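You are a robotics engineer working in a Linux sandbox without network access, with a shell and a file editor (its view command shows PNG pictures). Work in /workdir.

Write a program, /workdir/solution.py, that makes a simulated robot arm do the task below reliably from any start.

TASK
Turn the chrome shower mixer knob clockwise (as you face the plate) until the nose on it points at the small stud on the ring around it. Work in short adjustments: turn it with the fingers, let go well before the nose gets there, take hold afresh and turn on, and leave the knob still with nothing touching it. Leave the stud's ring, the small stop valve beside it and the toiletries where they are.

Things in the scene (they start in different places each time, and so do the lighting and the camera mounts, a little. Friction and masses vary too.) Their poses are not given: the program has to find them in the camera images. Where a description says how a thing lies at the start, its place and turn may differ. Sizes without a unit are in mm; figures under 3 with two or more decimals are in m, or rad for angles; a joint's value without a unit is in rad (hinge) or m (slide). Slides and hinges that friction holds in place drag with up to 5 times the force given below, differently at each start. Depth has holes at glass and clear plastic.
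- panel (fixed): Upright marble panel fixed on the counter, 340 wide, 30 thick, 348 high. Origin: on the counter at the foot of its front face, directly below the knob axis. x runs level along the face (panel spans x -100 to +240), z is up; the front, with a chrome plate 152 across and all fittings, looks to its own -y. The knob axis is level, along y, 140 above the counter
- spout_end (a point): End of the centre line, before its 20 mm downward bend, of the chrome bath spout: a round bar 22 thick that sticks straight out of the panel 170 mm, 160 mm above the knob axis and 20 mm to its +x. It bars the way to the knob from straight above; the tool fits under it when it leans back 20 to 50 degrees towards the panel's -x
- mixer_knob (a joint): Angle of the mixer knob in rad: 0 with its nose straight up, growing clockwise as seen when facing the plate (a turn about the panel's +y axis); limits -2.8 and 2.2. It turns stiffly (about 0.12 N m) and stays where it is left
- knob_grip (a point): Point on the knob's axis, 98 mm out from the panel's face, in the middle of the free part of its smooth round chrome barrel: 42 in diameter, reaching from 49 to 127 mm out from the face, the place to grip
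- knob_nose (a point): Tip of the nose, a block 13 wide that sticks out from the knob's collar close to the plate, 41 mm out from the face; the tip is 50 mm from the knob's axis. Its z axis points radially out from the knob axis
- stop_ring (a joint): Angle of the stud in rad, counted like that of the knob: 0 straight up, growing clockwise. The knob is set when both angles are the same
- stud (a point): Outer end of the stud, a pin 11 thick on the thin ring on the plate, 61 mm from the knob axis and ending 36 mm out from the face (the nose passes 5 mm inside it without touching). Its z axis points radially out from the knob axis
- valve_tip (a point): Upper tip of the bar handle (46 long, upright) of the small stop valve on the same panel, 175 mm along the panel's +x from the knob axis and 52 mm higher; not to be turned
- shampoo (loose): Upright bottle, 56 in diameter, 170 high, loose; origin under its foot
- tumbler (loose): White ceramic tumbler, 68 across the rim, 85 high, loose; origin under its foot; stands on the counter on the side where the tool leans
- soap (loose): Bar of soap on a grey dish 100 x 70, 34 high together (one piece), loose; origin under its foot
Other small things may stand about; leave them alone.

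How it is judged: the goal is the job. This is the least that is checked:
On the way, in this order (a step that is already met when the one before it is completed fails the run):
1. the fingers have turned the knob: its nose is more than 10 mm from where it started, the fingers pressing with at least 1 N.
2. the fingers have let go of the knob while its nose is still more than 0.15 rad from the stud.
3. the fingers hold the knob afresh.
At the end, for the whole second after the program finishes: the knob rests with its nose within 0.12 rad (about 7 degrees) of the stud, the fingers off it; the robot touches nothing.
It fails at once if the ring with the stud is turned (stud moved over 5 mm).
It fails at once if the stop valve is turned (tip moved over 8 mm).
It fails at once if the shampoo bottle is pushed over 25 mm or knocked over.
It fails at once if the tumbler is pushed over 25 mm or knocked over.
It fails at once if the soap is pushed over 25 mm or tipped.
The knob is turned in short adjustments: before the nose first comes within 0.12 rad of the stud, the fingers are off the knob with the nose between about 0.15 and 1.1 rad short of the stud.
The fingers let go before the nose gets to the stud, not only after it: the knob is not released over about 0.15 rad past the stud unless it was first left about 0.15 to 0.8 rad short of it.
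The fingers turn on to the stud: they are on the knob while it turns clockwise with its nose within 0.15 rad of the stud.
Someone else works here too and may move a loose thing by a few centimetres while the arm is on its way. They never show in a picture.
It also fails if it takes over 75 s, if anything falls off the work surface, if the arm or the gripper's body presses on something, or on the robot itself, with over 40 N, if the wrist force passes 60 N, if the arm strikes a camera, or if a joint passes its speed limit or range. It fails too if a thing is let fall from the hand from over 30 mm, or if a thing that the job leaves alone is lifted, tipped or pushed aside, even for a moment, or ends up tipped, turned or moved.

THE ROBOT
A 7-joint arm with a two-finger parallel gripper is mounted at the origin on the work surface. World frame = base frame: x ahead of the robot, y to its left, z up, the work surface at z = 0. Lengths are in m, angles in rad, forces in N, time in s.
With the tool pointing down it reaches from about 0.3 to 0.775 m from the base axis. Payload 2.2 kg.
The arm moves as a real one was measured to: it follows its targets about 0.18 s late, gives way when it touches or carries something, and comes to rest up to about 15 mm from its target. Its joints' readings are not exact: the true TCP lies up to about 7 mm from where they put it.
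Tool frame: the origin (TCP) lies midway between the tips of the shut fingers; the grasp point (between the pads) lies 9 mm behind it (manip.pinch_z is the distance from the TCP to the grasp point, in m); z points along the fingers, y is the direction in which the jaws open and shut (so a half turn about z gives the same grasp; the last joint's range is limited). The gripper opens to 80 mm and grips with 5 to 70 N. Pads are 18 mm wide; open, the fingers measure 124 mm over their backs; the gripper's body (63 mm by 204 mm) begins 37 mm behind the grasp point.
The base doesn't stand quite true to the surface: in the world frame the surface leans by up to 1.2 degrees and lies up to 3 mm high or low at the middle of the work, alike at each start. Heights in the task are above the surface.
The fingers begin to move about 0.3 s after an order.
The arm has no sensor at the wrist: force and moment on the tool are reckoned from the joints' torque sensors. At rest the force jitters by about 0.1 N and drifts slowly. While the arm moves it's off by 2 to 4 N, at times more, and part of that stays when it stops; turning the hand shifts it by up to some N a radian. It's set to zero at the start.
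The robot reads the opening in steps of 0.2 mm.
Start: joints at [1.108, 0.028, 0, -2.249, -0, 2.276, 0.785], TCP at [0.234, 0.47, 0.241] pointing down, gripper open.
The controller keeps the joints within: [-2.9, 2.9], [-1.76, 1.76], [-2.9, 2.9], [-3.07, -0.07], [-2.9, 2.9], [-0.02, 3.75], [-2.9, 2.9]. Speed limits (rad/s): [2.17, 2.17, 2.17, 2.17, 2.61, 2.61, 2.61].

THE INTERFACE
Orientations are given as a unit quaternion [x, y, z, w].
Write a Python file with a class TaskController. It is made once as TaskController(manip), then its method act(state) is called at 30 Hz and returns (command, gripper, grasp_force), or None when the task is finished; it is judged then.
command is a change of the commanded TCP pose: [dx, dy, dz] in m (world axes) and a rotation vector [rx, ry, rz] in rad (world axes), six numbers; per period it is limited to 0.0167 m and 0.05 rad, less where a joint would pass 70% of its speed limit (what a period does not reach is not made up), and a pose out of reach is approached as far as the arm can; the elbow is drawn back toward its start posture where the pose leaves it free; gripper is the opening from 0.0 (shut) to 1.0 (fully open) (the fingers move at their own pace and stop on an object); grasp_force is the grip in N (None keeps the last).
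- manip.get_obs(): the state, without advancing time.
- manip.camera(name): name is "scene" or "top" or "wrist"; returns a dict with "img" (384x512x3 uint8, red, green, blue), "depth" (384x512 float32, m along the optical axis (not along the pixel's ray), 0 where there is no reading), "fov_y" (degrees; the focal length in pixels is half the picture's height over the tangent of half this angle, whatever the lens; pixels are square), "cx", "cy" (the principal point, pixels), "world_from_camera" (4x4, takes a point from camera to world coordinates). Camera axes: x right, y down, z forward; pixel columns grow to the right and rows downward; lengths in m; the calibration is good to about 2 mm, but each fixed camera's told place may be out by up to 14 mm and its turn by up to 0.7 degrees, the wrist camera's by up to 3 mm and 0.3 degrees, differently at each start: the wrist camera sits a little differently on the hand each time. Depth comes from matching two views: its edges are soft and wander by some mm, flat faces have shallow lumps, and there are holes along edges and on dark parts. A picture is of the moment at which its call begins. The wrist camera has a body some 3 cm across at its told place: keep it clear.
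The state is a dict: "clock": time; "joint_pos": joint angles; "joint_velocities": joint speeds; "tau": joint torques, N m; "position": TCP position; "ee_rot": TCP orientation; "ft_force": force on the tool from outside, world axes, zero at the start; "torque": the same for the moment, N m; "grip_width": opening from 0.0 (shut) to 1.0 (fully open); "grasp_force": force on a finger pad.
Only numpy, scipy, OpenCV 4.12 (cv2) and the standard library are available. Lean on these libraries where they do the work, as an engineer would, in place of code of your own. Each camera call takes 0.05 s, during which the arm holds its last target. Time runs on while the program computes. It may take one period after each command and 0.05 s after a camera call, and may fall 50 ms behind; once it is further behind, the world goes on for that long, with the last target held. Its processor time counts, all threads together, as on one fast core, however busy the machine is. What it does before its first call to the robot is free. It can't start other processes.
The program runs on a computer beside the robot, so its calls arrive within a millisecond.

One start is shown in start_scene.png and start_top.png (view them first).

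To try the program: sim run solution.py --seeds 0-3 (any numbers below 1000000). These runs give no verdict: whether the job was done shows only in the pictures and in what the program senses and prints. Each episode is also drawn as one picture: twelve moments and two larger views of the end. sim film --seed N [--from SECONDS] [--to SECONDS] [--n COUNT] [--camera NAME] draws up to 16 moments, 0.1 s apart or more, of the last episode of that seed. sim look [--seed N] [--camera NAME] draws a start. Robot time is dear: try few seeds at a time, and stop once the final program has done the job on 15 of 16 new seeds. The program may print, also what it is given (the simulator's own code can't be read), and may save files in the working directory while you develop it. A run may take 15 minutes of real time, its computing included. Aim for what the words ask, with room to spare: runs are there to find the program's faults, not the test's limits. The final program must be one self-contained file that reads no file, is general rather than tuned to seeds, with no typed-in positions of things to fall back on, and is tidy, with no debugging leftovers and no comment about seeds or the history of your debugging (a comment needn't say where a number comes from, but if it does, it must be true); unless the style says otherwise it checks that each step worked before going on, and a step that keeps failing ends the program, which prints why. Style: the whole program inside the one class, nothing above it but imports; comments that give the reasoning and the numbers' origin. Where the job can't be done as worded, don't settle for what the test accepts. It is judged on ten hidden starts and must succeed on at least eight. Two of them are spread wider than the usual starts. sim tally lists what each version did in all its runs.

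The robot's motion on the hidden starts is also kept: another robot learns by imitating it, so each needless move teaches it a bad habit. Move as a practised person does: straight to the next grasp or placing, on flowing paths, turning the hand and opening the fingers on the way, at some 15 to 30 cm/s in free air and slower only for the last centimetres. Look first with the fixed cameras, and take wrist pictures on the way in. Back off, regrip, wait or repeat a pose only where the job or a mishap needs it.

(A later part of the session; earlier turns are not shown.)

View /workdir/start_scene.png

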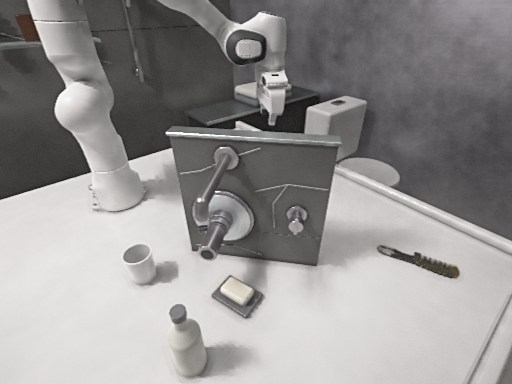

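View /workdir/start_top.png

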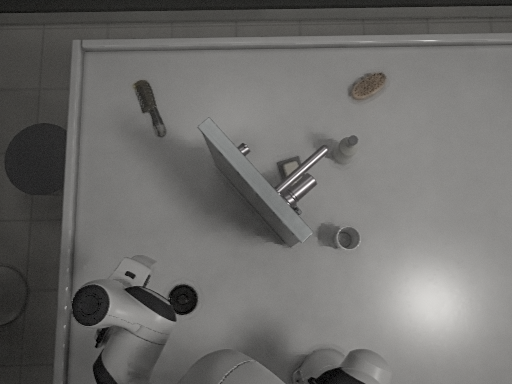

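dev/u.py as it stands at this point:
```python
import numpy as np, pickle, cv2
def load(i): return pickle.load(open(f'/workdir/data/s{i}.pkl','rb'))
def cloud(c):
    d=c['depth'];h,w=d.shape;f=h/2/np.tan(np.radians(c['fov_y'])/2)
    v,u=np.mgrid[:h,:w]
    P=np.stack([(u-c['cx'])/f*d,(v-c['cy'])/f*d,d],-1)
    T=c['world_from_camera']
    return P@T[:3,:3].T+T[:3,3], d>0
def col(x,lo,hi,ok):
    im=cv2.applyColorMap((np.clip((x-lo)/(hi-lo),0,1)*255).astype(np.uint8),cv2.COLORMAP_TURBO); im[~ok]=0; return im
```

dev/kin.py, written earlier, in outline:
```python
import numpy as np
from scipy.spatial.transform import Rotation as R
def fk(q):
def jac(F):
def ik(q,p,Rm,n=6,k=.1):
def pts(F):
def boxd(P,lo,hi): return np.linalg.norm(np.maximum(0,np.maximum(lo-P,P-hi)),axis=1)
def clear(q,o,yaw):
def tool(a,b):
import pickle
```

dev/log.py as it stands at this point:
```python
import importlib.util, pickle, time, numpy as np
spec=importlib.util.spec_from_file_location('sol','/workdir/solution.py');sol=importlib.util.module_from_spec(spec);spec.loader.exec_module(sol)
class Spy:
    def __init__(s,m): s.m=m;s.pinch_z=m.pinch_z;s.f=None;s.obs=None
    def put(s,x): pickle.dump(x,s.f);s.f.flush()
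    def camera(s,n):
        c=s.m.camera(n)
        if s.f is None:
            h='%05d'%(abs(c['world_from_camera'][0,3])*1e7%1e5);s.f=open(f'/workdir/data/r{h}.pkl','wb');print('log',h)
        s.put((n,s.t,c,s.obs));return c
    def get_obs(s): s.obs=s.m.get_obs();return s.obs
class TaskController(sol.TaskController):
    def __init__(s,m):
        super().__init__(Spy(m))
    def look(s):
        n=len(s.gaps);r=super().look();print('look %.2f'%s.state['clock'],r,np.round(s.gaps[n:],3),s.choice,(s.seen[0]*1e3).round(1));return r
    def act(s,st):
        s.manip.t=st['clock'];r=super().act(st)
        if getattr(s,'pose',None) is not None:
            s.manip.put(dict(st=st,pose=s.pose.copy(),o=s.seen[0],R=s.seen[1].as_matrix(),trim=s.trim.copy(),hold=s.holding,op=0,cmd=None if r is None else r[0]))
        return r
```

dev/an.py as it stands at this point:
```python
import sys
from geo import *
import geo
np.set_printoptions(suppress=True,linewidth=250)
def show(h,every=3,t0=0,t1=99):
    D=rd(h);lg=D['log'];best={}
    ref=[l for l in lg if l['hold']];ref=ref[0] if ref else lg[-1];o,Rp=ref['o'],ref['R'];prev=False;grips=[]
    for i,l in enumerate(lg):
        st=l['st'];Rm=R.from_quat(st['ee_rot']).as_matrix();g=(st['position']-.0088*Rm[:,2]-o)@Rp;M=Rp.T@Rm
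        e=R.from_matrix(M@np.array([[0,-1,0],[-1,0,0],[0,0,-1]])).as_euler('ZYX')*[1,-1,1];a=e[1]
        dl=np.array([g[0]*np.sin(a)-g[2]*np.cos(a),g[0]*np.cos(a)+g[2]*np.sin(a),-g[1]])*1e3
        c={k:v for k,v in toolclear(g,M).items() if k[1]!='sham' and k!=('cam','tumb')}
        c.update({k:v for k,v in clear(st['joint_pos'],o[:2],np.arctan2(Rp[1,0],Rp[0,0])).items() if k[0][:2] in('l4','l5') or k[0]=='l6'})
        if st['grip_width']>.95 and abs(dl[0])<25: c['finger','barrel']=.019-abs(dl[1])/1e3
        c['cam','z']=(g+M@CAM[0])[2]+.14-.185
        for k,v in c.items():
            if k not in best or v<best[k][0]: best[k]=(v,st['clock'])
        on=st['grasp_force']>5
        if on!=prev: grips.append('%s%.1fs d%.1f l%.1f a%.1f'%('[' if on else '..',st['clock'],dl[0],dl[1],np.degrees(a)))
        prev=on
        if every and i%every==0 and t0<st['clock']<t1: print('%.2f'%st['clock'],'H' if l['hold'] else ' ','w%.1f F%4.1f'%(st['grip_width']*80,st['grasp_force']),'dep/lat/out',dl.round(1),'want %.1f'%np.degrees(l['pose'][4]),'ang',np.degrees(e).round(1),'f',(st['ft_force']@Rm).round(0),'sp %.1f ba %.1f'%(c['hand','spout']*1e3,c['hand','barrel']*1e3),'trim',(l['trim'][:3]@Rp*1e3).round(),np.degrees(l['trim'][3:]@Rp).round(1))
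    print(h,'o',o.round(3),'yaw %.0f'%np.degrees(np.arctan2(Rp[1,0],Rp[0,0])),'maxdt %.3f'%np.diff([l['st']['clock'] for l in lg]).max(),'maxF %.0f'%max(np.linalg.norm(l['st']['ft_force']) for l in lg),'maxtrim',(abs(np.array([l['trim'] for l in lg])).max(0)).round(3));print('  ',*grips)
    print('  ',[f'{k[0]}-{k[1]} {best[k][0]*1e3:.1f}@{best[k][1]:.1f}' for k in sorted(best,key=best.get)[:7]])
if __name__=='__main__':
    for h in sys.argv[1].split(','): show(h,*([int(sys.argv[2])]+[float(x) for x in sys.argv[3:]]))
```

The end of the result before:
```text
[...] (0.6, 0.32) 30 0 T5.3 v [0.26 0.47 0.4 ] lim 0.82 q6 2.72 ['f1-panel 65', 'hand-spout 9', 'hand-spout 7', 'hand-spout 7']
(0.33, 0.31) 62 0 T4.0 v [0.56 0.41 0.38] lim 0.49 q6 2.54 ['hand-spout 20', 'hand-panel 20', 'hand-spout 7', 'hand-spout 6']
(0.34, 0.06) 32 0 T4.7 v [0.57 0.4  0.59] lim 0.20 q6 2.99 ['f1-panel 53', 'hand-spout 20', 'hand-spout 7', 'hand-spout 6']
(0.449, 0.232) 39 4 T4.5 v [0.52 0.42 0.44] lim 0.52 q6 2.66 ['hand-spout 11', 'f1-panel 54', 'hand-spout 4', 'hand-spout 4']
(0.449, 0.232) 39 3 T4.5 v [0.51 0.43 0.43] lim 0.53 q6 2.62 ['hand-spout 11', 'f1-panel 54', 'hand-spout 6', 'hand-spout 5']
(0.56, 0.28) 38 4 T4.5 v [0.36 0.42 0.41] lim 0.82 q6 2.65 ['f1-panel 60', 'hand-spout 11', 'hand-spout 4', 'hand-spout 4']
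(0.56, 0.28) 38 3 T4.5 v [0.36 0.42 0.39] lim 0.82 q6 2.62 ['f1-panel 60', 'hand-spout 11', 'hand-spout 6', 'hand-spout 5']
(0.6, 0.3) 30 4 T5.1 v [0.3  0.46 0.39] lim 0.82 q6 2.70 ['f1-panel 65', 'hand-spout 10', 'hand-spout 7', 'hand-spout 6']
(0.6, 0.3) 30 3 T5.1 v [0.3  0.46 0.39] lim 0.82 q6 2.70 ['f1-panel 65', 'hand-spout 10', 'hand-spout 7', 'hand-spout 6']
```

```bash
cd /workdir; python3 - <<'E'
s=open('dev/log.py').read()
s=s.replace("        return r\n","        if r is None: s.manip.camera('scene')\n        return r\n") if "r is None: s.manip" not in s else s
s=s.replace("    def act(s,st):","    def find_panel(s):\n        f=super().find_panel();s.manip.camera('scene');return f\n    def act(s,st):")
open('dev/log.py','w').write(s)
s=open('dev/an.py').read()
s=s.replace("    for i,l in enumerate(lg):\n","""    from u import cloud
    from scipy.spatial import cKDTree
    W=np.vstack([(lambda P,ok:P[ok])(*cloud(p[2])) for p in D['pics'] if p[0]=='wrist']);W=(W-o)@Rp
    cap=W[(-W[:,1]>.16)&(abs(W[:,2]-.022)<.012)];rim=W[(abs(W[:,2]+.062)<.01)&(W[:,0]<-.05)&(W[:,0]>-.25)&(-W[:,1]>.03)&(-W[:,1]<.2)];rim[:,2]=-.055
    KC=cKDTree(cap) if len(cap)>30 else None;KR=cKDTree(rim) if len(rim)>30 else None
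    for i,l in enumerate(lg):
""")
s=s.replace("if k[1]!='sham' and k!=('cam','tumb')}","if k[1] not in('sham','tumb')}")
s=s.replace("        c['cam','z']=(g+M@CAM[0])[2]+.14-.185\n","""        if KC: c['cam','cap']=KC.query(g+M@CAM[0],10)[0][-1]-.015
        if KR and np.linalg.norm(g)<.16: H=HAND@M.T+g;H=H[H[:,2]<H[:,2].min()+.03];c['hand','rim']=KR.query(H,10)[0][:,-1].min()
""")
s=s.replace("[:7]]","[:8]]")
open('dev/an.py','w').write(s)
E
cat > dev/mont.py <<'E'
import sys,cv2
from kin import *
rows=[]
for h in sys.argv[1].split(','):
    D=rd(h);sc=[p[2]['img'] for p in D['pics'] if p[0]=='scene'];w=[p[2]['img'] for p in D['pics'] if p[0]=='wrist']
    im=np.dstack([cv2.cvtColor(x,cv2.COLOR_RGB2GRAY) for x in(sc[0],sc[-1],sc[-1])])
    r=np.hstack([im[60:384,130:420],cv2.convertScaleAbs(w[-1][60:384,110:420,::-1],alpha=1.3)]);cv2.putText(r,h,(4,16),0,.6,(0,255,255),2);rows.append(r)
while len(rows)%3: rows.append(rows[0]*0)
cv2.imwrite('../m.png',np.vstack([np.hstack(rows[i:i+3]) for i in range(0,len(rows),3)]))
E
cat > go.sh <<'E'
cd /workdir; sim run dev/log.py --seeds $1 > out.txt; grep -v drawn out.txt | sed 's/(forces.*limit)//' | grep -v printed; cd dev; H=$(grep ' log ' ../out.txt | awk '{print $2}' | paste -sd,); OMP_NUM_THREADS=1 python3 an.py $H 0; python3 mont.py $H
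E
mv go.sh dev/; bash dev/go.sh 3-8
```

View /workdir/m.png

```text
seed 3: ran (23.87 s)
  peaks : {'wrist_N': 8.68, 'joint_speed': 0.5}
    log 83189
    look 2.77 True [1.61] 2 [374.  281.7 134.5]
    look 3.08 True [1.645] 2 [370.9 282.1 134.1]
    look 3.30 True [1.634] 2 [369.9 283.  135. ]
    look 3.68 True [1.617] 2 [368.6 284.2 136.4]
    look 22.47 True [0.038] 2 [368.1 283.8 135.9]
    Knob set: the nose is +0.038 rad from the stud.
seed 4: ran (23.2 s)
  peaks : {'wrist_N': 7.01, 'joint_speed': 0.5}
    log 23193
    look 3.03 True [1.421] 2 [471.8 203.9 135.5]
    look 3.32 True [1.413] 2 [469.7 205.4 135.6]
    look 3.53 True [1.415] 2 [468.5 206.1 136.1]
    look 3.92 True [1.41] 2 [468.  207.5 137.9]
    look 21.80 True [0.028] 2 [467.7 207.2 137.2]
    Knob set: the nose is +0.028 rad from the stud.
seed 5: ran (19.77 s)
  peaks : {'wrist_N': 8.11, 'joint_speed': 0.45}
    log 31595
    look 3.17 True [1.475] 0 [561.7 186.9 135.9]
    look 3.45 True [1.455] 0 [560.4 189.  136.2]
    look 3.67 True [1.459] 0 [559.9 190.8 136.5]
    look 4.05 True [1.432] 0 [559.8 192.4 138. ]
    look 18.37 True [0.002] 0 [560.1 192.5 136.7]
    Knob set: the nose is +0.002 rad from the stud.
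seed 6: ran (23.9 s)
  peaks : {'wrist_N': 6.09, 'joint_speed': 0.36}
    log 16782
    look 3.37 True [1.484] 2 [554.   88.3 136.8]
    look 3.65 True [1.481] 2 [552.7  89.8 135.9]
    look 3.87 True [1.471] 2 [552.8  91.  137. ]
    look 4.28 True [1.461] 2 [553.3  92.2 138.8]
    look 22.50 True [0.03] 2 [553.6  92.1 137.6]
    Knob set: the nose is +0.030 rad from the stud.
seed 7: ran (22.75 s, 0.05 s of it while the program computed)
  peaks : {'wrist_N': 8.04, 'joint_speed': 0.48}
    log 95986
    look 3.07 True [1.293] 2 [465.  177.2 135.4]
    look 3.38 True [1.298] 4 [462.7 178.5 135.8]
    look 3.60 True [1.304] 4 [462.1 179.6 136.3]
    look 3.98 True [1.297] 4 [462.2 180.6 138.4]
    look 21.30 True [0.03] 4 [461.8 180.4 137.5]
    Knob set: the nose is +0.030 rad from the stud.
seed 8: ran (20.83 s)
  peaks : {'wrist_N': 5.83, 'joint_speed': 0.38}
    log 93169
    look 3.10 True [1.604] 0 [455.9 153.6 135.1]
    look 3.38 True [1.591] 0 [454.5 155.7 135.8]
    look 3.60 True [1.607] 0 [453.4 156.6 136.5]
    look 4.02 True [1.59] 0 [453.7 159.1 138.4]
    look 19.43 True [0.015] 0 [453.8 158.7 137.4]
    Knob set: the nose is +0.015 rad from the stud.
6 run
83189 o [0.369 0.284 0.136] yaw 54 maxdt 0.133 maxF 16 maxtrim [0.015 0.008 0.014 0.031 0.032 0.022]
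   [5.7s d7.8 l0.9 a42.2 ..6.8s d7.3 l1.8 a27.8 [8.3s d6.5 l-0.7 a41.9 ..9.4s d6.1 l1.9 a27.6 [11.0s d5.7 l1.3 a42.1 ..12.1s d5.1 l2.0 a27.4 [13.7s d7.0 l1.3 a42.1 ..14.8s d6.5 l2.0 a27.1 [16.4s d6.2 l1.3 a42.0 ..17.5s d5.6 l2.0 a26.7 [19.1s d6.5 l1.3 a42.0 ..20.6s d5.8 l2.1 a24.8
   ['hand-spout 1.3@21.7', 'hand-barrel 3.0@7.9', 'finger-barrel 7.7@21.4', 'hand-rim 11.1@13.0', 'l5hub-spout 21.7@7.0', 'l5hub-panel 22.2@20.8', 'l7-spout 22.5@20.8', 'l6-panel 23.1@7.0']
23193 o [0.468 0.208 0.138] yaw 41 maxdt 0.133 maxF 14 maxtrim [0.015 0.01  0.014 0.029 0.033 0.023]
   [5.9s d8.1 l1.0 a42.3 ..6.9s d7.7 l1.7 a29.9 [8.4s d5.6 l0.9 a42.0 ..9.4s d5.1 l1.7 a29.7 [10.9s d4.8 l-0.7 a41.9 ..11.9s d4.6 l1.8 a29.5 [13.4s d6.4 l1.0 a42.0 ..14.5s d5.9 l1.8 a29.1 [16.0s d5.2 l1.2 a42.0 ..17.0s d4.8 l1.9 a28.7 [18.5s d6.4 l1.3 a42.0 ..20.0s d5.7 l2.0 a26.8
   ['hand-spout 2.0@21.0', 'hand-barrel 2.2@12.5', 'finger-barrel 7.3@20.8', 'hand-rim 14.4@12.8', 'l5hub-panel 19.9@20.2', 'l6-panel 22.3@20.2', 'l7-spout 26.7@20.2', 'l5hub-spout 27.3@7.1']
31595 o [0.56  0.192 0.138] yaw 46 maxdt 0.133 maxF 16 maxtrim [0.012 0.013 0.009 0.03  0.039 0.024]
   [5.6s d8.5 l2.2 a50.3 ..6.9s d7.2 l2.9 a30.6 [8.5s d6.8 l-1.1 a49.8 ..8.6s d6.8 l0.9 a50.0 [8.6s d6.9 l2.4 a50.2 ..9.9s d5.5 l3.2 a30.3 [11.6s d7.5 l2.4 a50.0 ..12.9s d6.0 l3.3 a29.7 [14.6s d7.5 l-0.9 a49.6 ..14.6s d7.5 l1.0 a49.8 [14.7s d7.6 l2.5 a50.0 ..16.4s d5.9 l3.4 a28.0
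   ['hand-spout 1.2@9.9', 'hand-barrel 2.7@5.5', 'finger-barrel 8.5@17.1', 'l5hub-panel 8.9@16.4', 'l6-panel 16.7@16.4', 'l5b-panel 19.9@16.5', 'l7-spout 28.9@16.4', 'hand-rim 35.0@8.1']
16782 o [0.553 0.092 0.139] yaw 49 maxdt 0.133 maxF 13 maxtrim [0.012 0.012 0.009 0.033 0.038 0.028]
   [6.3s d8.1 l2.6 a42.1 ..7.4s d7.2 l2.7 a29.0 [8.9s d5.2 l2.3 a42.2 ..10.0s d4.3 l2.8 a29.2 [11.4s d5.4 l-2.7 a41.7 ..11.4s d5.5 l-0.7 a41.9 [11.5s d5.8 l2.4 a42.2 ..12.5s d4.8 l2.9 a29.0 [13.9s d5.6 l-2.6 a41.6 ..14.0s d5.8 l-0.7 a41.9 [14.0s d6.0 l2.4 a42.2 ..15.1s d5.0 l2.9 a28.8 [16.5s d5.8 l-2.7 a41.7 ..16.5s d6.0 l-0.7 a41.9 [16.6s d6.1 l2.4 a42.2 ..17.7s d5.1 l2.9 a28.3 [19.1s d5.6 l-2.6 a41.7 ..19.2s d5.8 l-0.7 a41.9 [19.2s d6.0 l2.5 a42.2 ..20.7s d4.8 l3.0 a26.5
   ['hand-spout 0.6@9.7', 'hand-barrel 1.4@5.8', 'finger-barrel 8.2@21.4', 'l5hub-panel 12.7@20.9', 'hand-rim 13.1@8.2', 'l6-panel 16.3@17.9', 'l5b-panel 23.0@20.9', 'l7-spout 26.5@20.7']
95986 o [0.462 0.181 0.138] yaw 45 maxdt 0.133 maxF 18 maxtrim [0.015 0.012 0.014 0.022 0.037 0.022]
   [5.6s d8.5 l0.9 a42.1 ..6.6s d8.2 l1.2 a30.9 [8.0s d4.2 l0.4 a42.0 ..9.0s d4.0 l1.1 a30.7 [10.4s d6.4 l-1.2 a41.9 ..11.5s d6.2 l1.3 a30.6 [12.9s d5.0 l0.7 a42.0 ..13.9s d4.8 l1.3 a30.2 [15.4s d6.6 l0.4 a41.9 ..16.4s d6.2 l1.3 a29.8 [18.1s d5.6 l0.5 a42.0 ..19.5s d5.2 l1.5 a27.8
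   ['cam-cap -1.1@20.2', 'hand-spout 0.9@9.0', 'hand-barrel 2.6@10.1', 'finger-barrel 7.1@20.3', 'l6-panel 11.6@9.5', 'l5hub-panel 13.7@19.8', 'hand-rim 14.0@14.8', 'l5hub-spout 26.0@6.6']
93169 o [0.454 0.159 0.138] yaw 60 maxdt 0.133 maxF 15 maxtrim [0.01  0.013 0.009 0.035 0.036 0.023]
   [6.1s d8.2 l1.0 a50.2 ..7.4s d7.3 l1.5 a28.4 [9.2s d6.7 l0.4 a49.8 ..10.6s d5.8 l1.6 a28.0 [12.4s d6.5 l0.4 a49.9 ..13.8s d5.6 l1.7 a27.6 [15.6s d6.6 l0.4 a49.9 ..17.4s d5.6 l1.7 a25.9
   ['hand-barrel 2.5@5.5', 'hand-spout 2.6@13.4', 'finger-barrel 8.6@18.6', 'l5hub-spout 22.8@17.7', 'l6-panel 23.7@17.8', 'l5hub-panel 23.9@17.7', 'l7-spout 24.9@17.6', 'l6j-spout 30.2@17.6']
```

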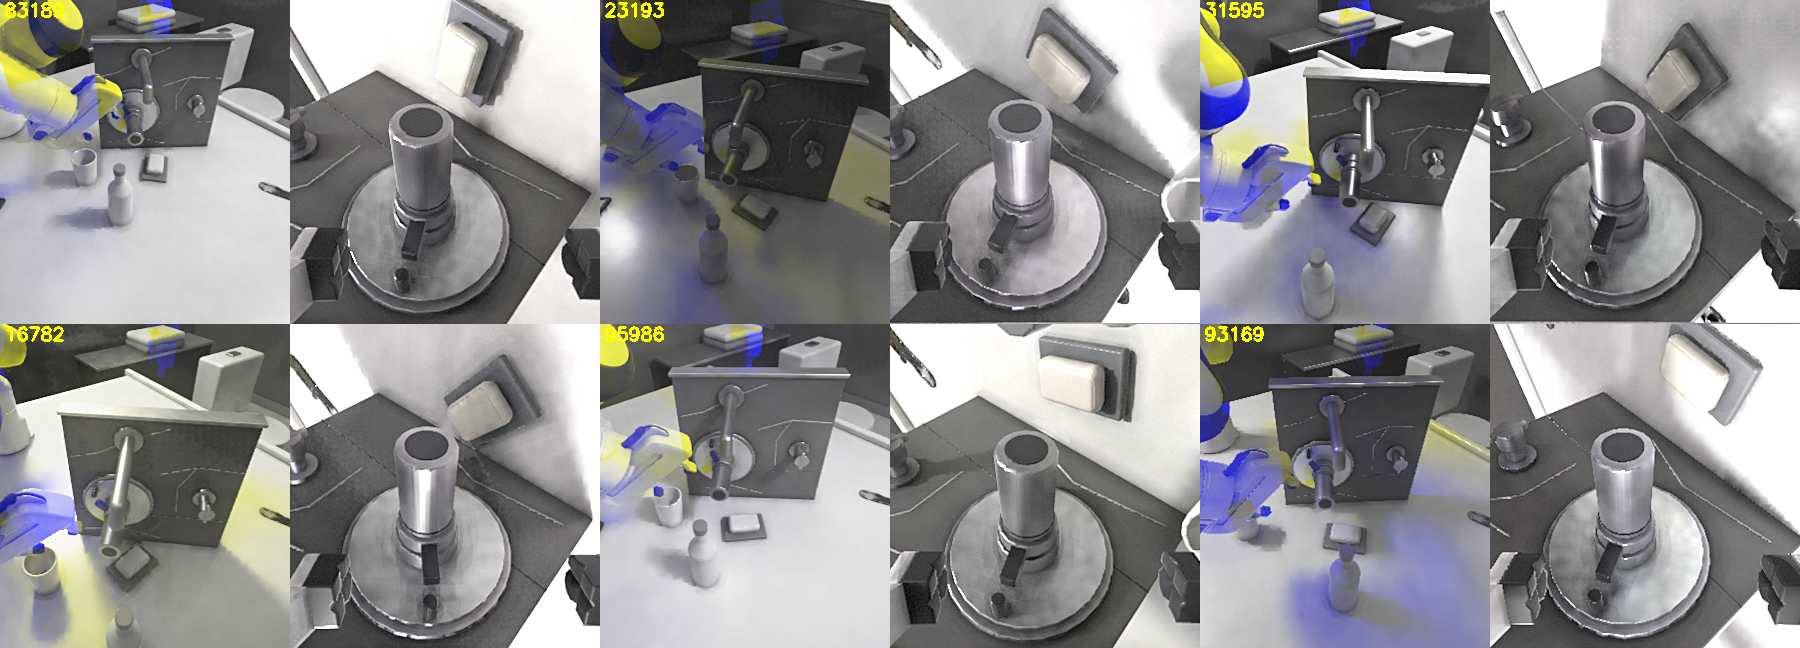

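```bash
cd /workdir/dev; python3 an.py 95986 2 6.5 10.6 | cut -c1-190; python3 an.py 16782 2 20.4 22.4 | cut -c1-190
```

```text
6.57   w40.5 F60.1 dep/lat/out [  8.3   1.2 109.8] want 29.8 ang [ 0.  31.  13.7] f [ 1.  4. -1.] sp 3.8 ba 4.5 trim [-2. -2.  7.] [-0.9  0.  -0.6]
6.63   w43.9 F 0.0 dep/lat/out [  8.1   1.2 110.1] want 29.8 ang [ 0.2 30.8 13.5] f [ 2.  3. -4.] sp 3.5 ba 4.8 trim [-2. -2.  7.] [-0.9  0.2 -0.6]
6.70   w49.7 F 0.0 dep/lat/out [  7.6   1.  110.8] want 30.1 ang [ 0.3 30.4 13.4] f [ 1.  2. -2.] sp 3.1 ba 5.5 trim [-2. -1.  7.] [-0.6  0.2 -0.6]
6.77   w56.0 F 0.0 dep/lat/out [  7.1   1.  111.2] want 31.2 ang [ 0.4 30.2 13.3] f [ 1.  4. -2.] sp 2.7 ba 6.1 trim [-3.  0.  6.] [-0.4 -0.  -0.6]
6.83   w62.8 F 0.0 dep/lat/out [  7.    0.9 111.4] want 32.7 ang [ 0.3 30.2 13.3] f [ 2.  3. -1.] sp 2.7 ba 6.3 trim [-5.  2.  5.] [-0.2 -0.3 -0.6]
6.90   w69.4 F 0.0 dep/lat/out [  7.1  -0.2 111.4] want 34.4 ang [-0.  30.2 13.6] f [ 2.  3. -1.] sp 3.6 ba 6.3 trim [-5.  3.  4.] [-0.2 -0.9 -0.4]
6.97   w75.9 F 0.0 dep/lat/out [  7.4  -1.7 111. ] want 36.4 ang [-0.5 30.8 13.9] f [ 2.  5. -3.] sp 5.4 ba 5.8 trim [-6.  3.  4.] [-0.4 -1.5 -0. ]
7.03   w79.0 F 0.0 dep/lat/out [  7.8  -3.4 110.3] want 38.2 ang [-0.9 32.1 14.1] f [ 0.  4. -1.] sp 7.6 ba 5.1 trim [-6.  4.  5.] [-0.5 -1.7  0.4]
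7.10   w79.8 F 0.0 dep/lat/out [  8.1  -5.1 109.5] want 39.9 ang [-1.  33.9 14.2] f [ 2.  4. -4.] sp 9.9 ba 4.8 trim [-5.  4.  6.] [-0.6 -1.6  0.8]
7.17   w80.0 F 0.0 dep/lat/out [  8.   -6.5 108.6] want 41.2 ang [-0.9 35.8 14.3] f [ 0.  4. -2.] sp 11.4 ba 4.7 trim [-4.  3.  7.] [-0.7 -1.4  0.9]
7.23   w80.0 F 0.0 dep/lat/out [  7.5  -7.  108.2] want 41.9 ang [-0.6 37.6 14.3] f [ 0.  5. -3.] sp 12.4 ba 5.1 trim [-3.  3.  8.] [-0.8 -1.1  0.9]
7.30 H w80.0 F 0.0 dep/lat/out [  6.9  -6.3 108.6] want 42.0 ang [-0.3 39.  14.2] f [ 1.  4. -2.] sp 12.9 ba 5.8 trim [-2.  4.  8.] [-0.8 -0.8  0.8]
7.37 H w80.0 F 0.0 dep/lat/out [  6.2  -5.3 109. ] want 42.0 ang [ 0.  40.  14.1] f [ 0.  5. -2.] sp 12.9 ba 6.4 trim [-1.  4.  8.] [-0.8 -0.6  0.6]
7.43 H w80.0 F 0.0 dep/lat/out [  5.7  -3.9 109. ] want 42.0 ang [ 0.2 40.4 13.9] f [ 2.  4. -2.] sp 12.1 ba 6.8 trim [-1.  5.  8.] [-0.6 -0.7  0.5]
7.50 H w80.0 F 0.0 dep/lat/out [  5.5  -2.2 108.1] want 42.0 ang [ 0.4 40.6 13.8] f [ 1.  5. -3.] sp 10.6 ba 6.7 trim [-0.  4.  7.] [-0.6 -1.   0.3]
7.57 H w80.0 F 0.0 dep/lat/out [  5.7  -0.3 106.7] want 42.0 ang [ 0.4 40.8 13.9] f [ 2.  5. -4.] sp 9.0 ba 6.3 trim [-1.  3.  6.] [-0.6 -1.3  0.2]
7.63 H w78.8 F 0.0 dep/lat/out [  6.    1.1 105.5] want 42.0 ang [ 0.4 41.  14. ] f [ 3.  4. -3.] sp 8.1 ba 5.7 trim [-2.  1.  5.] [-0.6 -1.5  0.1]
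7.70 H w74.0 F 0.0 dep/lat/out [  6.3   1.7 105.1] want 42.0 ang [ 0.3 41.2 14. ] f [ 1.  3. -3.] sp 7.9 ba 5.4 trim [-3.  0.  4.] [-0.6 -1.6  0. ]
7.77 H w67.7 F 0.0 dep/lat/out [  6.    1.7 105.9] want 42.0 ang [ 0.2 41.5 13.9] f [ 1.  4. -3.] sp 8.1 ba 5.8 trim [-3. -0.  4.] [-0.6 -1.6  0.1]
7.83 H w61.1 F 0.0 dep/lat/out [  5.4   1.2 107.4] want 42.0 ang [ 0.1 41.6 13.8] f [ 1.  5. -1.] sp 8.7 ba 6.7 trim [-2.  0.  3.] [-0.4 -1.6  0.2]
7.90 H w54.6 F 0.0 dep/lat/out [  4.7   0.5 109. ] want 42.0 ang [ 0.1 41.7 13.7] f [ 1.  5. -3.] sp 9.4 ba 8.0 trim [-1.  2.  2.] [-0.3 -1.6  0.3]
7.97 H w47.8 F 0.0 dep/lat/out [  4.3   0.1 109.9] want 42.0 ang [ 0.1 41.8 13.6] f [ 0.  5. -3.] sp 9.7 ba 8.6 trim [-0.  3.  2.] [-0.2 -1.6  0.4]
8.03 H w41.2 F17.9 dep/lat/out [  4.2   0.4 109.9] want 42.0 ang [ 0.  42.  13.7] f [ 5. -1. -1.] sp 9.6 ba 8.6 trim [-0.  3.  2.] [-0.2 -1.6  0.4]
8.10 H w41.2 F60.0 dep/lat/out [  4.2   0.5 109.8] want 41.6 ang [-0.  42.  13.8] f [ 4.  5. -3.] sp 9.6 ba 8.5 trim [-0.  3.  2.] [-0.2 -1.5  0.4]
8.17 H w41.2 F60.0 dep/lat/out [  4.2   0.6 109.8] want 40.6 ang [-0.1 42.  13.8] f [ 4.  7. -2.] sp 9.6 ba 8.5 trim [-0.  3.  2.] [-0.2 -1.3  0.4]
8.23 H w41.2 F60.0 dep/lat/out [  4.2   0.6 109.8] want 39.0 ang [-0.1 42.1 13.8] f [ 5.  7. -2.] sp 9.6 ba 8.5 trim [-0.  3.  2.] [-0.2 -0.9  0.4]
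8.30 H w41.2 F60.0 dep/lat/out [  4.3   0.5 109.8] want 37.2 ang [ 0.  42.  13.7] f [ 4.  6. -5.] sp 9.6 ba 8.5 trim [-0.  3.  2.] [-0.2 -0.1  0.4]
8.37 H w41.2 F60.0 dep/lat/out [  4.3   0.4 109.9] want 35.2 ang [ 0.1 41.5 13.7] f [ 5.  3. -4.] sp 9.1 ba 8.5 trim [-0.  3.  2.] [-0.2  0.8  0.4]
8.43 H w41.2 F60.0 dep/lat/out [  4.2   0.5 110. ] want 33.3 ang [ 0.2 40.4 14. ] f [ 4.  3. -2.] sp 7.4 ba 8.5 trim [-0.  3.  2.] [-0.2  1.4  0.4]
8.50 H w41.2 F60.0 dep/lat/out [  4.2   0.6 110. ] want 31.6 ang [ 0.2 38.4 14.2] f [ 2.  3. -5.] sp 4.7 ba 8.5 trim [-0.  3.  2.] [-0.2  1.4  0.4]
8.57 H w41.2 F60.0 dep/lat/out [  4.2   0.8 110.1] want 30.3 ang [ 0.3 36.  14.3] f [ 3.  4. -6.] sp 3.6 ba 8.5 trim [-0.  3.  2.] [-0.2  1.   0.4]
8.63 H w41.2 F60.0 dep/lat/out [  4.1   1.  110.2] want 29.5 ang [ 0.2 33.8 14.2] f [ 3.  6. -5.] sp 2.5 ba 8.6 trim [-0.  3.  2.] [-0.2  0.3  0.4]
8.70   w41.2 F60.0 dep/lat/out [  4.    1.1 110.3] want 29.4 ang [ 0.2 32.1 14.1] f [ 3.  5. -5.] sp 1.7 ba 8.7 trim [-0.  3.  2.] [-0.2 -0.3  0.4]
8.77   w41.2 F60.0 dep/lat/out [  4.    1.1 110.4] want 29.4 ang [ 0.2 31.1 13.9] f [ 4.  5. -5.] sp 1.1 ba 8.8 trim [-0.  3.  2.] [-0.2 -0.5  0.4]
8.83   w41.2 F60.0 dep/lat/out [  4.    1.2 110.4] want 29.4 ang [ 0.1 30.8 13.9] f [ 2.  4. -3.] sp 1.0 ba 8.8 trim [-0.  3.  2.] [-0.2 -0.4  0.4]
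8.90   w41.2 F60.0 dep/lat/out [  4.    1.2 110.4] want 29.4 ang [ 0.1 30.8 13.9] f [ 3.  4. -3.] sp 1.0 ba 8.8 trim [-0.  3.  2.] [-0.2  0.   0.4]
8.97   w41.2 F60.0 dep/lat/out [  4.    1.1 110.4] want 29.4 ang [ 0.1 30.8 13.9] f [ 3.  4. -3.] sp 1.0 ba 8.8 trim [-0.  3.  2.] [-0.2  0.4  0.4]
9.03   w42.4 F 0.0 dep/lat/out [  4.    1.1 110.4] want 29.4 ang [ 0.1 30.7 13.9] f [ 1.  4. -1.] sp 0.9 ba 8.8 trim [-0.  3.  2.] [-0.2  0.8  0.4]
9.10   w47.3 F 0.0 dep/lat/out [  4.3   0.8 109.8] want 29.5 ang [ 0.4 30.3 13.8] f [2. 5. 1.] sp 1.0 ba 8.4 trim [-0.  3.  1.] [-0.2  0.8  0.2]
9.17   w53.6 F 0.0 dep/lat/out [  4.5   0.8 109.1] want 30.3 ang [ 0.6 29.9 13.8] f [ 1.  5. -1.] sp 1.0 ba 8.1 trim [-1.  3.  0.] [-0.1  0.7 -0.1]
9.23   w59.9 F 0.0 dep/lat/out [  4.7   1.  108.3] want 31.6 ang [ 0.7 29.8 13.9] f [ 2.  5. -1.] sp 1.0 ba 7.6 trim [-2.  3. -1.] [-0.1  0.4 -0.3]
9.30   w66.7 F 0.0 dep/lat/out [  5.1   0.3 107.6] want 33.3 ang [ 0.6 29.7 14. ] f [ 1.  6. -2.] sp 1.7 ba 7.1 trim [-3.  2. -2.] [-0.1 -0.1 -0.5]
9.37   w73.2 F 0.0 dep/lat/out [  5.7  -0.8 106.8] want 35.2 ang [ 0.  30.  14.3] f [ 2.  7. -2.] sp 3.2 ba 6.2 trim [-3.  1. -3.] [-0.4 -0.8 -0.3]
9.43   w78.3 F 0.0 dep/lat/out [  6.5  -1.9 106.1] want 37.2 ang [-0.6 31.1 14.6] f [ 0.  5. -3.] sp 5.2 ba 5.3 trim [-4.  0. -3.] [-0.7 -1.2  0.1]
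9.50   w79.5 F 0.0 dep/lat/out [  7.2  -3.3 106. ] want 39.0 ang [-0.9 32.8 14.7] f [-1.  3. -3.] sp 7.7 ba 4.6 trim [-4. -1. -3.] [-1.  -1.1  0.4]
9.57   w79.8 F 0.0 dep/lat/out [  7.6  -5.3 107.2] want 40.6 ang [-1.  34.8 14.4] f [-0.  4. -1.] sp 10.1 ba 4.7 trim [-4. -0. -2.] [-0.9 -0.9  0.8]
9.63   w80.0 F 0.0 dep/lat/out [  7.6  -7.2 108.8] want 41.6 ang [-0.7 36.5 14. ] f [ 1.  5. -3.] sp 11.9 ba 5.1 trim [-2.  1. -0.] [-0.7 -0.7  1. ]
9.70   w80.0 F 0.0 dep/lat/out [  7.3  -7.9 109.9] want 42.0 ang [-0.4 38.1 13.8] f [ 2.  6. -4.] sp 13.5 ba 5.5 trim [-0.  2.  1.] [-0.6 -0.5  1. ]
9.77 H w80.0 F 0.0 dep/lat/out [  6.8  -7.5 110.1] want 42.0 ang [-0.1 39.3 13.8] f [ 2.  5. -4.] sp 14.2 ba 6.0 trim [1. 3. 2.] [-0.5 -0.4  0.9]
9.83 H w80.0 F 0.0 dep/lat/out [  6.7  -6.5 109.3] want 42.0 ang [ 0.2 40.  13.9] f [ 2.  6. -3.] sp 14.2 ba 6.0 trim [3. 3. 3.] [-0.5 -0.4  0.7]
9.90 H w80.0 F 0.0 dep/lat/out [  7.1  -5.5 108. ] want 42.0 ang [ 0.3 40.2 13.9] f [ 2.  5. -3.] sp 13.6 ba 5.3 trim [3. 2. 4.] [-0.5 -0.8  0.5]
9.97 H w80.0 F 0.0 dep/lat/out [  7.9  -4.1 106. ] want 42.0 ang [ 0.4 40.3 14. ] f [ 2.  4. -3.] sp 12.6 ba 3.9 trim [3. 0. 5.] [-0.6 -1.2  0.2]
10.03 H w80.0 F 0.0 dep/lat/out [  8.6  -2.6 104.4] want 42.0 ang [ 0.4 40.5 14.1] f [ 1.  4. -2.] sp 11.6 ba 3.1 trim [ 2. -2.  6.] [-0.6 -1.6  0.1]
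10.10 H w76.6 F 0.0 dep/lat/out [  8.9  -1.5 104. ] want 42.0 ang [ 0.3 40.8 14.1] f [-0.  5. -2.] sp 10.9 ba 2.6 trim [ 2. -3.  6.] [-0.7 -1.8 -0. ]
10.17 H w70.8 F 0.0 dep/lat/out [  8.7  -0.9 105. ] want 42.0 ang [ 0.2 41.  14. ] f [ 1.  6. -1.] sp 10.6 ba 3.2 trim [ 1. -4.  6.] [-0.6 -2.   0. ]
10.23 H w64.3 F 0.0 dep/lat/out [  8.   -0.9 106.7] want 42.0 ang [ 0.1 41.3 13.8] f [1. 6. 0.] sp 10.9 ba 4.0 trim [ 2. -3.  6.] [-0.5 -2.1  0.1]
10.30 H w57.7 F 0.0 dep/lat/out [  7.3  -1.3 108.4] want 42.0 ang [ 0.1 41.5 13.8] f [ 1.  5. -2.] sp 11.3 ba 5.4 trim [ 2. -2.  7.] [-0.4 -2.1  0.2]
10.37 H w51.2 F 0.0 dep/lat/out [  6.7  -1.6 109.5] want 42.0 ang [ 0.  41.7 13.8] f [ 2.  6. -2.] sp 11.7 ba 6.0 trim [ 3. -1.  7.] [-0.4 -2.1  0.2]
10.43 H w44.6 F 5.4 dep/lat/out [  6.4  -1.2 109.9] want 42.0 ang [-0.1 41.9 14. ] f [ 1. -3.  1.] sp 11.5 ba 6.3 trim [ 4. -0.  7.] [-0.4 -2.   0.3]
10.50 H w41.0 F60.0 dep/lat/out [  6.5   0.6 109.9] want 41.9 ang [-0.1 42.1 14.1] f [-1.  6.  1.] sp 10.2 ba 6.3 trim [ 4. -0.  7.] [-0.4 -1.8  0.3]
10.57 H w41.0 F60.0 dep/lat/out [  6.5   0.7 109.8] want 41.2 ang [-0.1 42.1 14.1] f [ 1.  7. -1.] sp 10.1 ba 6.2 trim [ 4. -0.  7.] [-0.4 -1.7  0.3]
95986 o [0.462 0.181 0.138] yaw 45 maxdt 0.133 maxF 18 maxtrim [0.015 0.012 0.014 0.022 0.037 0.022]
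   [5.6s d8.5 l0.9 a42.1 ..6.6s d8.2 l1.2 a30.9 [8.0s d4.2 l0.4 a42.0 ..9.0s d4.0 l1.1 a30.7 [10.4s d6.4 l-1.2 a41.9 ..11.5s d6.2 l1.3 a30.6 [12.9s d5.0 l0.7 a42.0 ..13.9s d4.8 l1.3 a30.2 [1
   ['cam-cap -1.1@20.2', 'hand-spout 0.9@9.0', 'hand-barrel 2.6@10.1', 'finger-barrel 7.1@20.3', 'l6-panel 11.6@9.5', 'l5hub-panel 13.7@19.8', 'hand-rim 14.0@14.8', 'l5hub-spout 26.0@6.6']
20.43   w41.0 F59.9 dep/lat/out [  4.8   3.  109.7] want 26.4 ang [-0.  27.2 15.8] f [ 6.  0. -6.] sp 3.4 ba 7.4 trim [-1.  5. -1.] [-0.4  1.5  0.3]
20.50   w41.0 F59.9 dep/lat/out [  4.8   3.  109.7] want 26.4 ang [-0.  26.9 15.8] f [ 5.  1. -7.] sp 3.9 ba 7.5 trim [-1.  5. -1.] [-0.4  1.5  0.3]
20.57   w41.0 F59.9 dep/lat/out [  4.8   3.  109.7] want 26.4 ang [-0.  26.7 15.8] f [ 6.  2. -8.] sp 4.1 ba 7.5 trim [-1.  5. -1.] [-0.4  1.5  0.3]
20.63   w41.0 F59.9 dep/lat/out [  4.8   3.  109.7] want 26.4 ang [-0.1 26.6 15.8] f [ 6.  2. -7.] sp 4.3 ba 7.5 trim [-1.  5. -1.] [-0.4  1.5  0.3]
20.70   w42.2 F 0.0 dep/lat/out [  4.8   3.  109.7] want 26.4 ang [-0.  26.5 15.8] f [ 4.  3. -4.] sp 4.3 ba 7.4 trim [-1.  5. -1.] [-0.4  1.5  0.3]
20.77   w47.3 F 0.0 dep/lat/out [  5.4   2.4 108.1] want 26.5 ang [ 0.3 26.3 16. ] f [ 4.  3. -3.] sp 5.5 ba 6.4 trim [-1.  4. -1.] [-0.3  1.3  0.2]
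20.83   w53.3 F 0.0 dep/lat/out [  6.    2.2 106.7] want 27.5 ang [ 0.5 26.2 16.1] f [ 4.  3. -3.] sp 6.4 ba 5.5 trim [-1.  3. -2.] [-0.1  1.1 -0. ]
20.90   w59.9 F 0.0 dep/lat/out [  6.2   2.3 106.1] want 29.2 ang [ 0.5 26.2 16.2] f [ 4.  4. -3.] sp 6.7 ba 5.0 trim [-2.  2. -2.] [ 0.1  0.7 -0.1]
20.97   w66.4 F 0.0 dep/lat/out [  6.4   1.9 106.3] want 31.1 ang [ 0.5 26.1 16.2] f [ 4.  4. -2.] sp 6.9 ba 5.0 trim [-3.  1. -3.] [ 0.3 -0.2 -0.2]
21.03   w73.2 F 0.0 dep/lat/out [  6.5   1.  106.7] want 33.1 ang [ 0.2 26.4 16.4] f [ 5.  4. -2.] sp 6.8 ba 5.1 trim [-4.  1. -3.] [ 0.3 -1.3 -0. ]
21.10   w78.1 F 0.0 dep/lat/out [  6.6   0.2 106.7] want 35.1 ang [-0.2 27.7 16.9] f [ 6.  3. -3.] sp 5.5 ba 5.1 trim [-4.  1. -4.] [ 0.1 -1.9  0.1]
21.17   w79.5 F 0.0 dep/lat/out [  6.5  -1.1 106.9] want 37.0 ang [-0.5 29.8 17.5] f [ 3.  1. -2.] sp 5.3 ba 5.0 trim [-5.  0. -4.] [-0.4 -2.   0.2]
21.23   w79.8 F 0.0 dep/lat/out [  5.9  -3.6 108. ] want 38.5 ang [-0.7 32.2 17.9] f [ 5.  1. -2.] sp 6.4 ba 5.7 trim [-4.  1. -3.] [-0.8 -1.6  0.3]
21.30   w80.0 F 0.0 dep/lat/out [  4.3  -6.8 110. ] want 39.7 ang [-0.7 34.5 17.9] f [ 5.  2. -2.] sp 7.2 ba 7.9 trim [-3.  2. -1.] [-1.1 -1.   0.3]
21.37   w80.0 F 0.0 dep/lat/out [  1.7  -9.6 112.3] want 40.5 ang [-0.6 36.3 17.7] f [ 4.  2. -2.] sp 7.9 ba 11.0 trim [-1.  3.  1.] [-1.2 -0.6  0.4]
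21.43   w80.0 F 0.0 dep/lat/out [ -1.4 -10.8 114.8] want 41.1 ang [-0.4 37.7 17.4] f [ 4.  4. -3.] sp 9.0 ba 14.8 trim [1. 5. 4.] [-1.1 -0.3  0.4]
21.50   w80.0 F 0.0 dep/lat/out [ -4.6 -10.4 117.4] want 41.5 ang [-0.2 38.7 17. ] f [ 2.  3. -4.] sp 8.6 ba 18.6 trim [0. 8. 6.] [-0.9 -0.2  0.5]
21.57   w80.0 F 0.0 dep/lat/out [ -8.7  -8.8 119.3] want 41.7 ang [ 0.  39.4 16.6] f [ 4.  2. -2.] sp 7.4 ba 23.0 trim [-2.  9.  8.] [-0.6 -0.4  0.6]
21.63   w80.0 F 0.0 dep/lat/out [-14.6  -6.8 120.2] want 41.9 ang [ 0.3 39.8 16.6] f [ 6.  1. -1.] sp 6.0 ba 29.0 trim [-5. 10.  8.] [-0.3 -0.6  0.7]
21.70   w80.0 F 0.0 dep/lat/out [-23.2  -5.4 121.1] want 41.9 ang [ 0.4 40.2 16.9] f [ 4.  2. -3.] sp 4.6 ba 37.4 trim [-8.  9.  8.] [-0.2 -0.8  0.6]
21.77   w80.0 F 0.0 dep/lat/out [-34.2  -4.7 122.8] want 42.0 ang [ 0.3 40.6 17.4] f [ 4.  2. -1.] sp 3.7 ba 48.4 trim [-9.  8.  5.] [-0.2 -0.9  0.5]
21.83   w80.0 F 0.0 dep/lat/out [-46.8  -5.3 126.2] want 42.0 ang [ 0.1 41.1 18.1] f [ 4.  2. -1.] sp 5.1 ba 61.3 trim [-8.  8.  1.] [-0.3 -0.9  0.5]
21.90   w80.0 F 0.0 dep/lat/out [-59.4  -8.  130.4] want 42.0 ang [-0.3 41.5 18.8] f [ 3.  3. -3.] sp 7.8 ba 74.5 trim [-5.  8. -3.] [-0.4 -0.7  0.8]
21.97   w80.0 F 0.0 dep/lat/out [-69.9 -12.2 134.2] want 42.0 ang [-0.7 41.9 19.4] f [ 3.  3. -3.] sp 14.6 ba 85.6 trim [-0.  9. -5.] [-0.5 -0.5  1.1]
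22.03   w80.0 F 0.0 dep/lat/out [-77.  -16.8 136.4] want 42.0 ang [-0.9 42.  20. ] f [ 2.  2. -4.] sp 22.4 ba 93.0 trim [ 5.  8. -6.] [-0.7 -0.4  1.5]
22.10   w80.0 F 0.0 dep/lat/out [-80.7 -20.5 137.1] want 42.0 ang [-0.9 42.  20.6] f [ 1.  1. -2.] sp 27.2 ba 96.6 trim [ 8.  6. -4.] [-0.8 -0.5  1.6]
22.17   w80.0 F 0.0 dep/lat/out [-82.7 -21.6 136.9] want 42.0 ang [-0.4 41.8 20.8] f [ 3.  3. -3.] sp 28.6 ba 98.3 trim [ 9.  2. -2.] [-0.7 -0.6  1.5]
22.23   w80.0 F 0.0 dep/lat/out [-84.8 -19.5 137.3] want 42.0 ang [ 0.5 41.9 20.8] f [ 2.  2. -4.] sp 28.0 ba 100.2 trim [ 7. -2. -1.] [-0.4 -0.6  1.1]
22.30   w80.0 F 0.0 dep/lat/out [-87.7 -16.1 139.2] want 42.0 ang [ 1.2 42.1 20.7] f [ 2.  2. -1.] sp 27.1 ba 103.5 trim [ 4. -5. -2.] [ 0.  -0.5  0.6]
22.37   w80.0 F 0.0 dep/lat/out [-91.6 -13.4 142.6] want 42.0 ang [ 1.8 42.2 20.6] f [ 3.  2. -3.] sp 27.8 ba 108.2 trim [ 1. -6. -4.] [ 0.6 -0.3  0.2]
16782 o [0.553 0.092 0.139] yaw 49 maxdt 0.133 maxF 13 maxtrim [0.012 0.012 0.009 0.033 0.038 0.028]
   [6.3s d8.1 l2.6 a42.1 ..7.4s d7.2 l2.7 a29.0 [8.9s d5.2 l2.3 a42.2 ..10.0s d4.3 l2.8 a29.2 [11.4s d5.4 l-2.7 a41.7 ..11.4s d5.5 l-0.7 a41.9 [11.5s d5.8 l2.4 a42.2 ..12.5s d4.8 l2.9 a29.0 
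   ['hand-spout 0.6@9.7', 'hand-barrel 1.4@5.8', 'finger-barrel 8.2@21.4', 'l5hub-panel 12.7@20.9', 'hand-rim 13.1@8.2', 'l6-panel 16.3@17.9', 'l5b-panel 23.0@20.9', 'l7-spout 26.5@20.7']
```

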